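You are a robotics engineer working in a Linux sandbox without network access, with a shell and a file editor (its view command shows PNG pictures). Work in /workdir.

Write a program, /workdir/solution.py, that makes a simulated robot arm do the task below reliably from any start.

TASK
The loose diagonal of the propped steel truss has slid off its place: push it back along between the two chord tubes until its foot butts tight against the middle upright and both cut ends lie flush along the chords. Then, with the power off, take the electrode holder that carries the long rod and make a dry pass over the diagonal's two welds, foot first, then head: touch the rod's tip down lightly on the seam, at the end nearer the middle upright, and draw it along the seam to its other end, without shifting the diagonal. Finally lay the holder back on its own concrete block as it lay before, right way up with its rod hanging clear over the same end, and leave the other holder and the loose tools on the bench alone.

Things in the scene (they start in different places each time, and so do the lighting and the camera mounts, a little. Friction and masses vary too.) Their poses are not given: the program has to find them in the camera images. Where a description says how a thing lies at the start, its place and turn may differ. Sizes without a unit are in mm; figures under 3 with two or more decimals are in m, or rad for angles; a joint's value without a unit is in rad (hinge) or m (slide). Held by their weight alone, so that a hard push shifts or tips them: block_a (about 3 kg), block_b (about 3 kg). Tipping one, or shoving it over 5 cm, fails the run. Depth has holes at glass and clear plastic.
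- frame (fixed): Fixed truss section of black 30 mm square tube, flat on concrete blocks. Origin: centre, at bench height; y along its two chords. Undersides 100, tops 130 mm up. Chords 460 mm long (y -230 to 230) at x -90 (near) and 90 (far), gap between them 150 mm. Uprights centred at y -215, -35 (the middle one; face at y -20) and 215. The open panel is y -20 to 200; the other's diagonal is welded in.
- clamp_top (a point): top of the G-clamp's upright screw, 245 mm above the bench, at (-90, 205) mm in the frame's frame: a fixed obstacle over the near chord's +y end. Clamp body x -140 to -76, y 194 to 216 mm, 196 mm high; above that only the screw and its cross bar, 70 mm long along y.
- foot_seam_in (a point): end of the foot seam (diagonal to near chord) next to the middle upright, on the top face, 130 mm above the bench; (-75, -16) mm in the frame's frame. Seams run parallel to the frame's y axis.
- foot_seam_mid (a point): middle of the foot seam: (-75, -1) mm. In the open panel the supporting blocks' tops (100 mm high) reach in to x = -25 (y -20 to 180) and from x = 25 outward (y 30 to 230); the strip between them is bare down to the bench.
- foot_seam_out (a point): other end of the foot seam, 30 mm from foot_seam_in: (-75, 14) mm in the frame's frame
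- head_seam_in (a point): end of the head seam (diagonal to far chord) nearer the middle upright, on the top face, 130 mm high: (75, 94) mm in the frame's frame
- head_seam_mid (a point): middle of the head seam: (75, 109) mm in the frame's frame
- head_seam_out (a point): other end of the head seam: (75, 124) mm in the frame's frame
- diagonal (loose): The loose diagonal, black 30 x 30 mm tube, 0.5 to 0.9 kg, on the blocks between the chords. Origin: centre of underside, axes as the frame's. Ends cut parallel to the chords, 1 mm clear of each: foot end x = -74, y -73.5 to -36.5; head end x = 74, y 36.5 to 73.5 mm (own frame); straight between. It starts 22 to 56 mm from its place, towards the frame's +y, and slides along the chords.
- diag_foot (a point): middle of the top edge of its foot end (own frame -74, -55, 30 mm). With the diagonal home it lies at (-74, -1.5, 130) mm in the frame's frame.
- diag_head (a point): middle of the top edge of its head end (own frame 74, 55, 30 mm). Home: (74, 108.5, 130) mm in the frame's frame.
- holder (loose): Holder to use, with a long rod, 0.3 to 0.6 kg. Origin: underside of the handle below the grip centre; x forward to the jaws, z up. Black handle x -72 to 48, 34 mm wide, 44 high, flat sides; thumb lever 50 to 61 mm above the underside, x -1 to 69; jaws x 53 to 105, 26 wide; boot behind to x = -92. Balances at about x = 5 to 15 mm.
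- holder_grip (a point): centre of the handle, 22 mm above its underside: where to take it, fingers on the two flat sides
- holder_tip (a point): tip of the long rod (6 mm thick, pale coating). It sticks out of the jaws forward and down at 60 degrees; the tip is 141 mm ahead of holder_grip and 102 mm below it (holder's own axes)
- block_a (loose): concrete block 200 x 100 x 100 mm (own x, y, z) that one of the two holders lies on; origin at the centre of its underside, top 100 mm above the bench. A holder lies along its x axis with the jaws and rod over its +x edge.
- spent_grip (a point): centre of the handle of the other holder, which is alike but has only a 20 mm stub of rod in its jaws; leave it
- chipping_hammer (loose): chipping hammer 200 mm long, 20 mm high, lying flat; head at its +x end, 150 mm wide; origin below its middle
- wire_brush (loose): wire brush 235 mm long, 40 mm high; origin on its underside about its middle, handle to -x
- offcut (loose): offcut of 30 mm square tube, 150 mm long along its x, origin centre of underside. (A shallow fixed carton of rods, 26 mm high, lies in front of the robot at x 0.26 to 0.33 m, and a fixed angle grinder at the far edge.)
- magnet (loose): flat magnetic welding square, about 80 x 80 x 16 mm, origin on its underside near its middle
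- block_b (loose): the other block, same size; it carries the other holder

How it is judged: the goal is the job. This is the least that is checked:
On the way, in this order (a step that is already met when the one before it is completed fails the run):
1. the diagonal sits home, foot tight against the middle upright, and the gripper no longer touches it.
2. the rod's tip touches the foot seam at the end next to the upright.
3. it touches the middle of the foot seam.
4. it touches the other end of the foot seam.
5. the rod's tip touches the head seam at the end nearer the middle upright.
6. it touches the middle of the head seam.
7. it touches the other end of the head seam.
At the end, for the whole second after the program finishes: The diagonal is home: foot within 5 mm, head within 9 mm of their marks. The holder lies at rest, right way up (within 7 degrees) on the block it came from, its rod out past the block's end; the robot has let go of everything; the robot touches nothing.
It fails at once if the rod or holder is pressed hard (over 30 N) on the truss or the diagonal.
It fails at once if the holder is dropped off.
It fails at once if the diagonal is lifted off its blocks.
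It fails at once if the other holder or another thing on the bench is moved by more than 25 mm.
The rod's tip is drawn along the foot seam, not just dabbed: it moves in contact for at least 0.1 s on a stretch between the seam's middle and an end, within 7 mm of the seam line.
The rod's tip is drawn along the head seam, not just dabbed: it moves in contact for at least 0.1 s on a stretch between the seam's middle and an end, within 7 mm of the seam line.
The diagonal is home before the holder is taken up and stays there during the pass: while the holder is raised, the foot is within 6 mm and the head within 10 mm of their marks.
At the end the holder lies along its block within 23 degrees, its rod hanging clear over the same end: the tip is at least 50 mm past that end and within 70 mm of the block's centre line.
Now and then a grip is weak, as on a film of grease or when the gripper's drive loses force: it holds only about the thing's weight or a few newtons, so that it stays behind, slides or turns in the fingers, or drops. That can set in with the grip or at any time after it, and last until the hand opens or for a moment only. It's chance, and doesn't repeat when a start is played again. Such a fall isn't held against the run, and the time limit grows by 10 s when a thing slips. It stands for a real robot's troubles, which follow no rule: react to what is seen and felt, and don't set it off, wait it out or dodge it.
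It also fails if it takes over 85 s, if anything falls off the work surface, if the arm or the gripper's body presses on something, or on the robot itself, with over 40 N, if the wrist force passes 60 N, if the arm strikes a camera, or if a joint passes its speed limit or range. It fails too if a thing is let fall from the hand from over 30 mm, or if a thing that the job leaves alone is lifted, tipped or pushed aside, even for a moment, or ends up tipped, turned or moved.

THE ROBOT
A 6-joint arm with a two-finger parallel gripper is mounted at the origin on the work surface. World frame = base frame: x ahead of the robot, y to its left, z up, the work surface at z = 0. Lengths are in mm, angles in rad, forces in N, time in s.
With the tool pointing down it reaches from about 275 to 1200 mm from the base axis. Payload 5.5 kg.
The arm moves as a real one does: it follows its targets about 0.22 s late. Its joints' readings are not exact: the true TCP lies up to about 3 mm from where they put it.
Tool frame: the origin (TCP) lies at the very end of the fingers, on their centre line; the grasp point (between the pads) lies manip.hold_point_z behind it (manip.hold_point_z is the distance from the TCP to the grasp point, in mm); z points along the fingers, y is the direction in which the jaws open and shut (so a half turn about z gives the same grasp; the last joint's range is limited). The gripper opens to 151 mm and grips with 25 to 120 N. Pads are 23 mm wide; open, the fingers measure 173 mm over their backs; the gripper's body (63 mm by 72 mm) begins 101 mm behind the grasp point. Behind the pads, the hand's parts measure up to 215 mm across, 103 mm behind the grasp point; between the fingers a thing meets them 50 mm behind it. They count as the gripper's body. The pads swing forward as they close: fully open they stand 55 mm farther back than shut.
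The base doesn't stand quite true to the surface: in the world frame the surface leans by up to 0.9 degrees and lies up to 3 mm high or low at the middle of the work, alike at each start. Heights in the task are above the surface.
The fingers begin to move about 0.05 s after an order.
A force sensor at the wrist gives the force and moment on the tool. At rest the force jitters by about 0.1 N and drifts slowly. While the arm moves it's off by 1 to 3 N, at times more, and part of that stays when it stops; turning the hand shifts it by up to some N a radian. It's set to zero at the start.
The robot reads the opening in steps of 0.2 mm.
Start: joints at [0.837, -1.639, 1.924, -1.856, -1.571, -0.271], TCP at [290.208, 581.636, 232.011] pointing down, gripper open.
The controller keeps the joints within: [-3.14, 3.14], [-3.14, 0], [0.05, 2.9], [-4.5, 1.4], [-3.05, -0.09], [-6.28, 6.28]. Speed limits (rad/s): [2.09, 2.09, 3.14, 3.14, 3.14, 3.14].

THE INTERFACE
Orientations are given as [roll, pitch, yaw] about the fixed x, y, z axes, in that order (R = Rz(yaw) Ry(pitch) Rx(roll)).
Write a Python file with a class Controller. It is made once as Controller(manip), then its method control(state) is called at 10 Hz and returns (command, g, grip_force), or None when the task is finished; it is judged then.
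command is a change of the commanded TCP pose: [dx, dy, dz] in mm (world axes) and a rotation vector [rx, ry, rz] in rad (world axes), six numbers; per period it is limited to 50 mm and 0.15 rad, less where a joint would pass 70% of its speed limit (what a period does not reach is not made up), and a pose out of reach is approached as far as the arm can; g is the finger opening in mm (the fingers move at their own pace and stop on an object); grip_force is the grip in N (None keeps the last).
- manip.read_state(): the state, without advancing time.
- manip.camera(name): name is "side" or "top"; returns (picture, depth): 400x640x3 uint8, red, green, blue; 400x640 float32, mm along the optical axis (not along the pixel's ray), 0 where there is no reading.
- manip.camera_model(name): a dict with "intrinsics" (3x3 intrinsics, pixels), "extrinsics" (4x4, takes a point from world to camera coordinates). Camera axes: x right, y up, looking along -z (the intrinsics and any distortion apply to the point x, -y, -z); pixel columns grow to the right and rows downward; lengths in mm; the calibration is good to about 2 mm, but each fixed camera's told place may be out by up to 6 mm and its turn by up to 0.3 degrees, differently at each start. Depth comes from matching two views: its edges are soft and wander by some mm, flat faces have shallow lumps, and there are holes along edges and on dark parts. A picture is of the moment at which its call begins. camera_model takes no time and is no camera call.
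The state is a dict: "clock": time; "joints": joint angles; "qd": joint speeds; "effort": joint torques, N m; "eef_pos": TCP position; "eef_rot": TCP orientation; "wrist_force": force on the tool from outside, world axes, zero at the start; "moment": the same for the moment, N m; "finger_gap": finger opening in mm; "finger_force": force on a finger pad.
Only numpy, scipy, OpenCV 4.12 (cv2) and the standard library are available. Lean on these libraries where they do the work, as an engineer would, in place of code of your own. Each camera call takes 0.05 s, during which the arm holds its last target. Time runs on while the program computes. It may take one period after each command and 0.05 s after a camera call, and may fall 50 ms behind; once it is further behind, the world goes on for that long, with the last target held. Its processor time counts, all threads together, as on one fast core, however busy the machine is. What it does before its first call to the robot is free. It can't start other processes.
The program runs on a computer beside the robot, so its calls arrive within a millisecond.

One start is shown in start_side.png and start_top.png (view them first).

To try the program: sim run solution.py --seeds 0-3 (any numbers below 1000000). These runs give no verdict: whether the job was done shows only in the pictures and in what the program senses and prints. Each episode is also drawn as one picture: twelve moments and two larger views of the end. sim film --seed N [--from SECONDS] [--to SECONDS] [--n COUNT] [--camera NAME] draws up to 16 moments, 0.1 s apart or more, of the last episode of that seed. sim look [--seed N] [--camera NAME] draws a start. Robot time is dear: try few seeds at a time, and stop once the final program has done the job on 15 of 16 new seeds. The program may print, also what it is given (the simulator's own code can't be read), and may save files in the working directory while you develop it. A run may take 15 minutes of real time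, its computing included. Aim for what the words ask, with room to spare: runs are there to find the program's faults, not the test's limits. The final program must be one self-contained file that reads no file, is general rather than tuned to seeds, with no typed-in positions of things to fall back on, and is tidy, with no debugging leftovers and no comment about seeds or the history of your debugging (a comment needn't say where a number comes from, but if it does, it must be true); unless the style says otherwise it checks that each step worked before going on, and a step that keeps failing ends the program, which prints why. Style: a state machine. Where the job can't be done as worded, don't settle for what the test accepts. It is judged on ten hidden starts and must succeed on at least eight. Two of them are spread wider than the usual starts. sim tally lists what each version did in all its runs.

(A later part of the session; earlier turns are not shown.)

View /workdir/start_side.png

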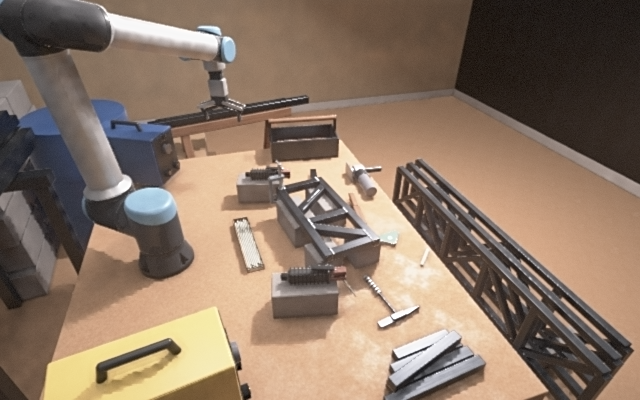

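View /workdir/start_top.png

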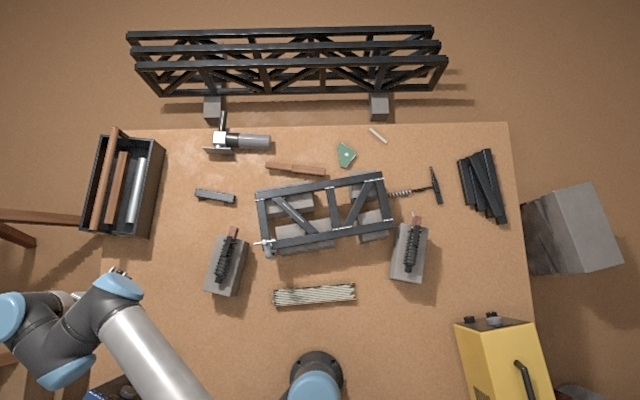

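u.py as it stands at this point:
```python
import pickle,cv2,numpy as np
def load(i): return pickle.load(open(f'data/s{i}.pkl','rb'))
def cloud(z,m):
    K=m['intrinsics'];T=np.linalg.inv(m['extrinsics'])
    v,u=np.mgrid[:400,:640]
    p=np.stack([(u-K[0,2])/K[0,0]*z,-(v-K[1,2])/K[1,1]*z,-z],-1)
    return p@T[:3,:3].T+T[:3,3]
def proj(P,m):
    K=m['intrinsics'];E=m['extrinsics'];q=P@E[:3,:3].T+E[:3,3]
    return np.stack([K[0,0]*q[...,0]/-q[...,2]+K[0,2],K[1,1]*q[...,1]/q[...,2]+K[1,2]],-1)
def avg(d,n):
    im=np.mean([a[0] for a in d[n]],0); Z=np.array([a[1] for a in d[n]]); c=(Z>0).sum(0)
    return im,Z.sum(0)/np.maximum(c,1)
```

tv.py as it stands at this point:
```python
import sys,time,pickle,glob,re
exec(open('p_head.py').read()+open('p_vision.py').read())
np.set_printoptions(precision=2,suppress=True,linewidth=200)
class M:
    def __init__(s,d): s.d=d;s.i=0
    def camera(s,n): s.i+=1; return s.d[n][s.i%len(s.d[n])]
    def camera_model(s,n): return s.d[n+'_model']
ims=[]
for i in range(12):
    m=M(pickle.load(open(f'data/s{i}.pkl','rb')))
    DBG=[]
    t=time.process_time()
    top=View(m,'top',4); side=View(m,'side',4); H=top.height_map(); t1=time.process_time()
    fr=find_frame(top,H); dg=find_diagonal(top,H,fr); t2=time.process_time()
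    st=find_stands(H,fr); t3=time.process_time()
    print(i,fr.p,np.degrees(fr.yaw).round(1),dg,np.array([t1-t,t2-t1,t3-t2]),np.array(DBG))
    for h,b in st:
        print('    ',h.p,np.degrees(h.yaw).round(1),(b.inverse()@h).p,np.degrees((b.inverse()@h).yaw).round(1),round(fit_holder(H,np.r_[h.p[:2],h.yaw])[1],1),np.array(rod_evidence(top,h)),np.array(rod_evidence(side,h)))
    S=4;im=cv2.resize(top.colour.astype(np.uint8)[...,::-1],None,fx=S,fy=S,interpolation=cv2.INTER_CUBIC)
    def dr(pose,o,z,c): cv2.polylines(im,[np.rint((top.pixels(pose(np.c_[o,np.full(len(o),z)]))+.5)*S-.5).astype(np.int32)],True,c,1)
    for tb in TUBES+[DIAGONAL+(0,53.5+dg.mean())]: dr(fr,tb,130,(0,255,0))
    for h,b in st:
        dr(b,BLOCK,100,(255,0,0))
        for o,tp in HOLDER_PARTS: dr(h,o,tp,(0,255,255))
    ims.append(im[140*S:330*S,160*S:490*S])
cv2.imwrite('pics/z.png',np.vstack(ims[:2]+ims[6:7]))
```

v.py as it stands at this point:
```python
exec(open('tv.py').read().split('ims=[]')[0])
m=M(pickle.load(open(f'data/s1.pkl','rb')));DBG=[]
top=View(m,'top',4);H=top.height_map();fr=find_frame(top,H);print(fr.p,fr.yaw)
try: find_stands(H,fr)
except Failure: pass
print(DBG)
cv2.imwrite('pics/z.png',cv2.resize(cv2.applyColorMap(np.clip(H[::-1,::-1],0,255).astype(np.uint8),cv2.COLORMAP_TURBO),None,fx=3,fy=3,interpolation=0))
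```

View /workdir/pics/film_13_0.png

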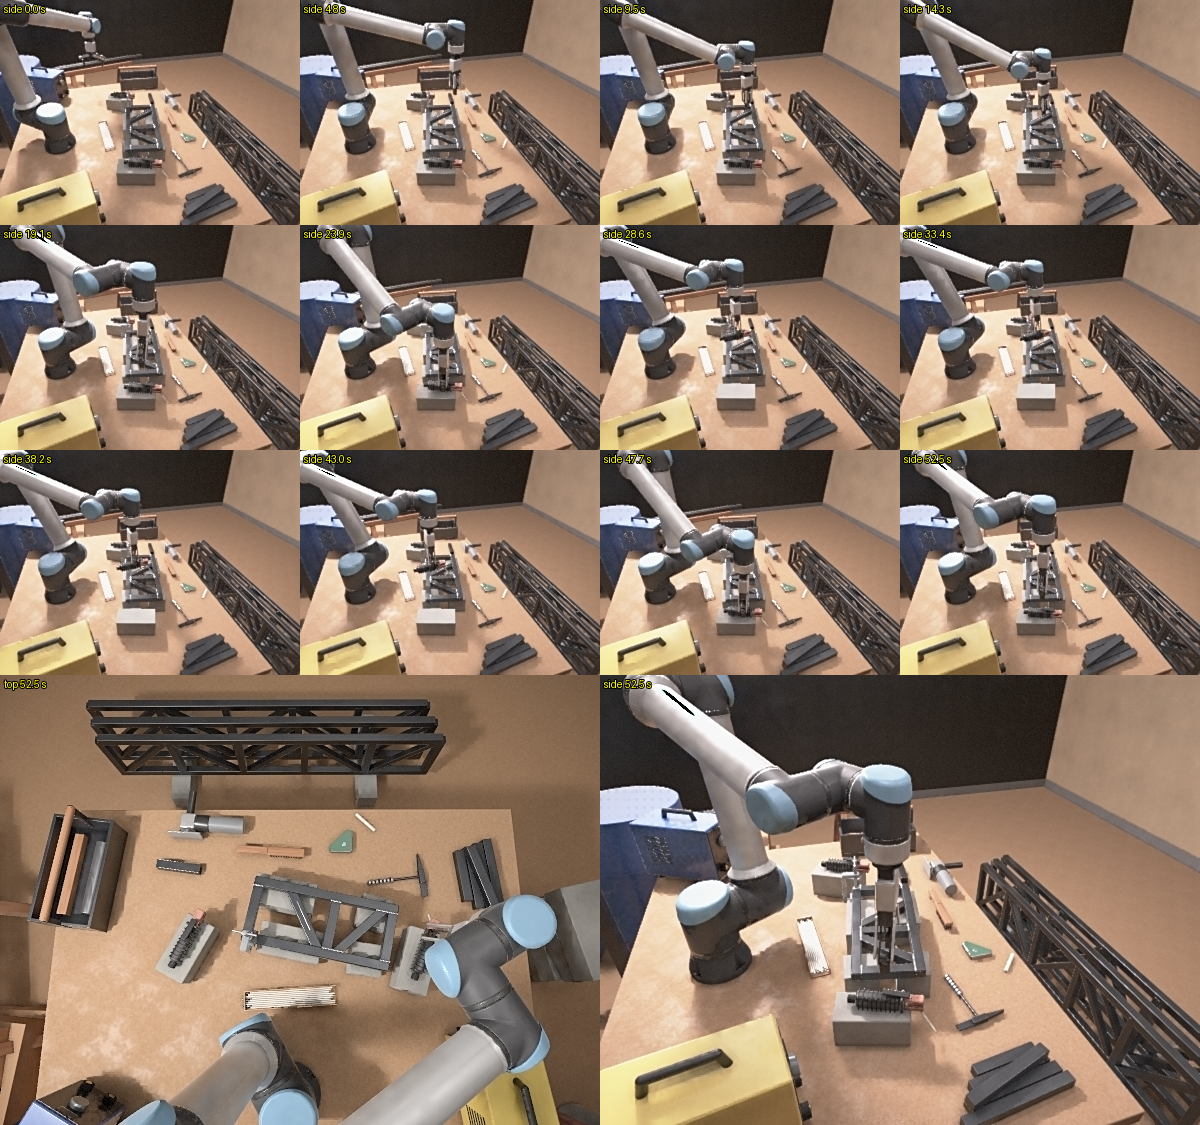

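```bash
cd /workdir; python3 - <<'E'
s=open('exp_ctl.py').read()
a=s.index("        t2=View")
s=s[:a]+'''        D={'top':[s.m.camera('top') for i in range(4)],'top_model':s.m.camera_model('top'),'fr':(fr.p,fr.R),'bench':(top.bench.p,top.bench.R)}
        yield from s.move(Pose(np.array([450.,-700,500]),turn(np.pi*1.5*EZ)@DOWN),350)
        D['hand']=[]
        for g in (0,34,56,70,90,151):
            s.gap=g; yield from s.wait(8)
            D['hand'].append((g,s.m.camera('side'),s.tcp.p,s.tcp.R))
        D['side_model']=s.m.camera_model('side')
        pickle.dump(D,open('/workdir/data/hand.pkl','wb'))
'''
open('exp2.py','w').write(open('p_head.py').read()+open('p_vision.py').read()+s)
E
sim run exp2.py --seeds 6
cat > v.py <<'E'
from u import *
D=pickle.load(open('data/hand.pkl','rb'));m=D['side_model'];ims=[]
for g,(im,z),p,R in D['hand']:
    V,U=np.meshgrid(np.arange(-30,230,.5)[::-1],np.arange(-130,130,.5),indexing='ij')
    P=p+U[...,None]*R[:,1]-V[...,None]*R[:,2]+np.array([0,-12,0])
    uv=proj(P,m).astype(np.float32); a=cv2.remap(im,uv[...,0],uv[...,1],cv2.INTER_CUBIC)[...,::-1].copy()
    for k in range(-100,101,25): cv2.line(a,(260+2*k,0),(260+2*k,520),(0,255,0) if k%50==0 else (0,120,0),1)
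    for k in range(0,201,50): cv2.line(a,(0,460-2*k),(520,460-2*k),(0,255,0),1)
    cv2.putText(a,str(g),(5,20),0,.7,(0,0,255),2); ims.append(a)
cv2.imwrite('pics/z.png',np.vstack([np.hstack(ims[:3]),np.hstack(ims[3:])]))
E
python3 v.py
```

View /workdir/pics/z.png

```text
seed 6: ran (28.56 s, 0.36 s of it while the program computed)
  peaks (forces smoothed over 0.04 s; joint_speed as a share of its limit): {'wrist_N': 34.7, 'joint_speed': 0.51}
  printed:
    dz -3.6734614982951257
    push end [ 12.92851242  94.85645001 112.87526478] [ 13.1   155.754] 42.875
seed 6 drawn, picture: /workdir/pics/film_14_6.png
1 run
```

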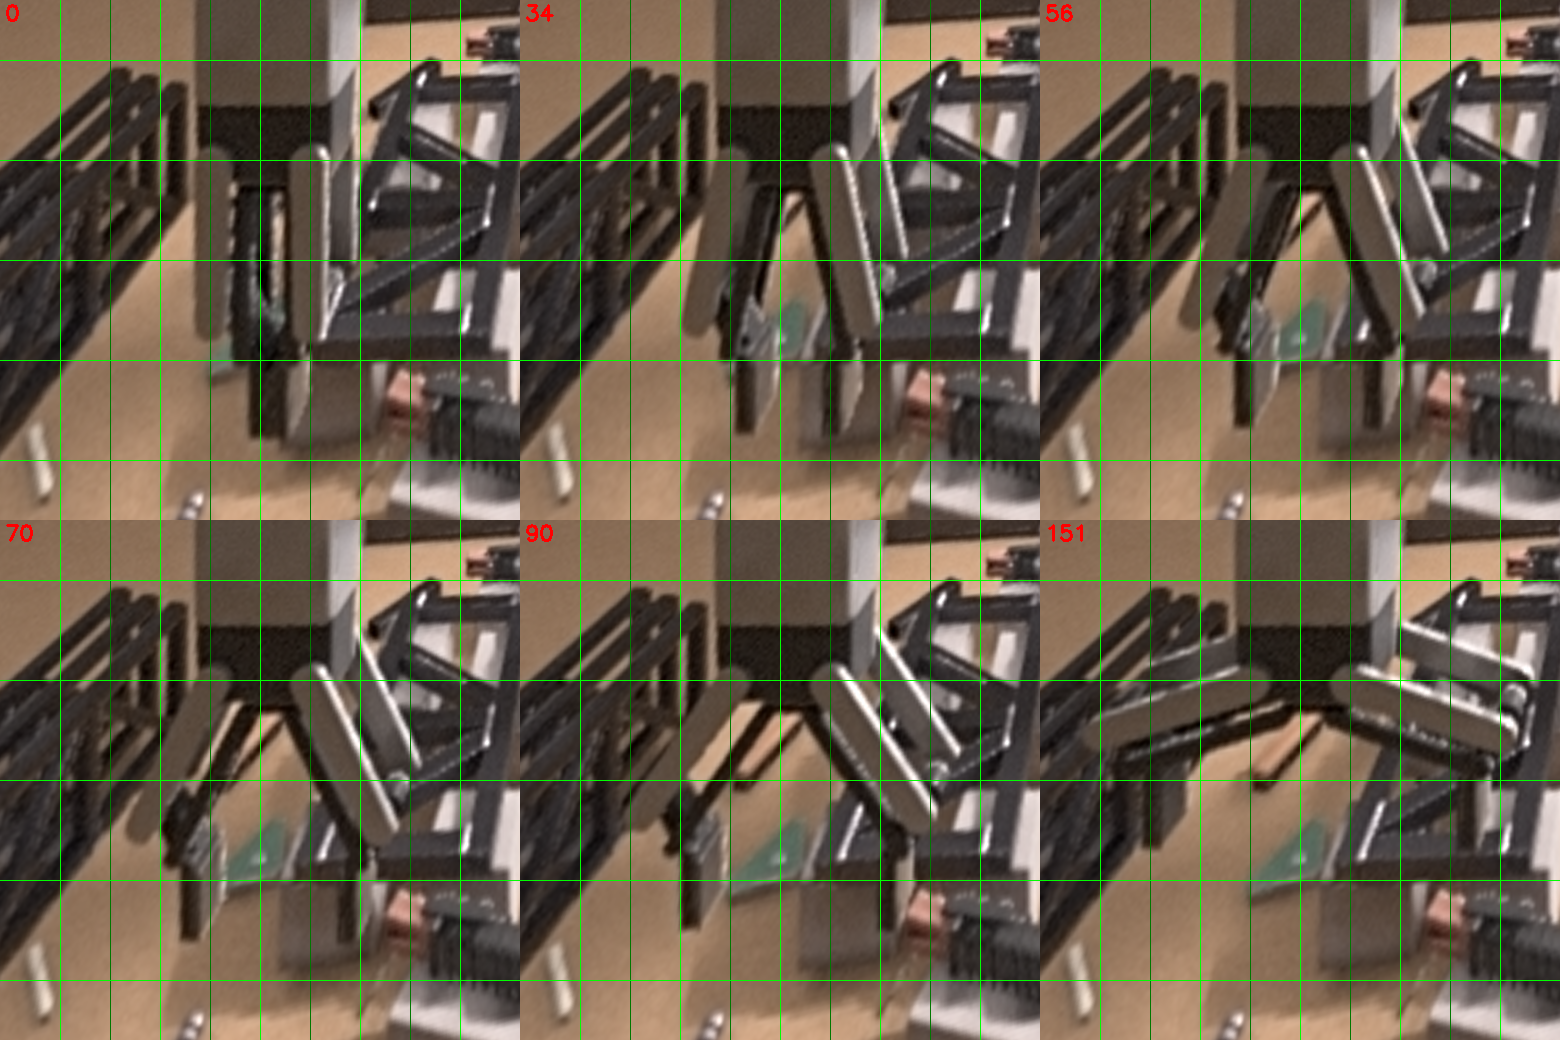

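```bash
cd /workdir; cat > v.py <<'E'
exec(open('tv.py').read().split('ims=[]')[0])
D=pickle.load(open('data/hand.pkl','rb'))
ims=[]
for i in ('h',5,7,9,10,2):
    m=M(D if i=='h' else pickle.load(open(f'data/s{i}.pkl','rb')))
    top=View(m,'top',4);H=top.height_map();fr=find_frame(top,H);dg=find_diagonal(top,H,fr);print(i,fr.p,dg)
    X,Y=np.meshgrid(np.arange(130,-130,-.5),np.arange(250,-70,-.5),indexing='ij')
    P=fr(np.dstack([X,Y,X*0+130]))
    a=top.sample(top.colour,P).astype(np.uint8)[...,::-1].copy()
    for t in TUBES+[DIAGONAL+(0,53.5+(dg.mean() if i!='h' else 0))]:
        cv2.polylines(a,[np.rint(np.c_[(250-t[:,1])*2,(130-t[:,0])*2]).astype(np.int32)],True,(0,255,0),1)
    ims.append(a)
cv2.imwrite('pics/z.png',np.vstack([np.hstack(ims[:3]),np.hstack(ims[3:])]))
E
python3 v.py
```

View /workdir/pics/z.png

```text
h [545.68 -30.67   0.  ] [-0.75 -1.75]
5 [544.9  120.35   0.  ] [30. 34.]
7 [562.62 107.62   0.  ] [48.75 51.  ]
9 [599.15 -64.18   0.  ] [50.75 43.5 ]
10 [ 605.1  -106.07    0.  ] [35.5  27.25]
2 [545.66  86.91   0.  ] [46.  46.5]
```

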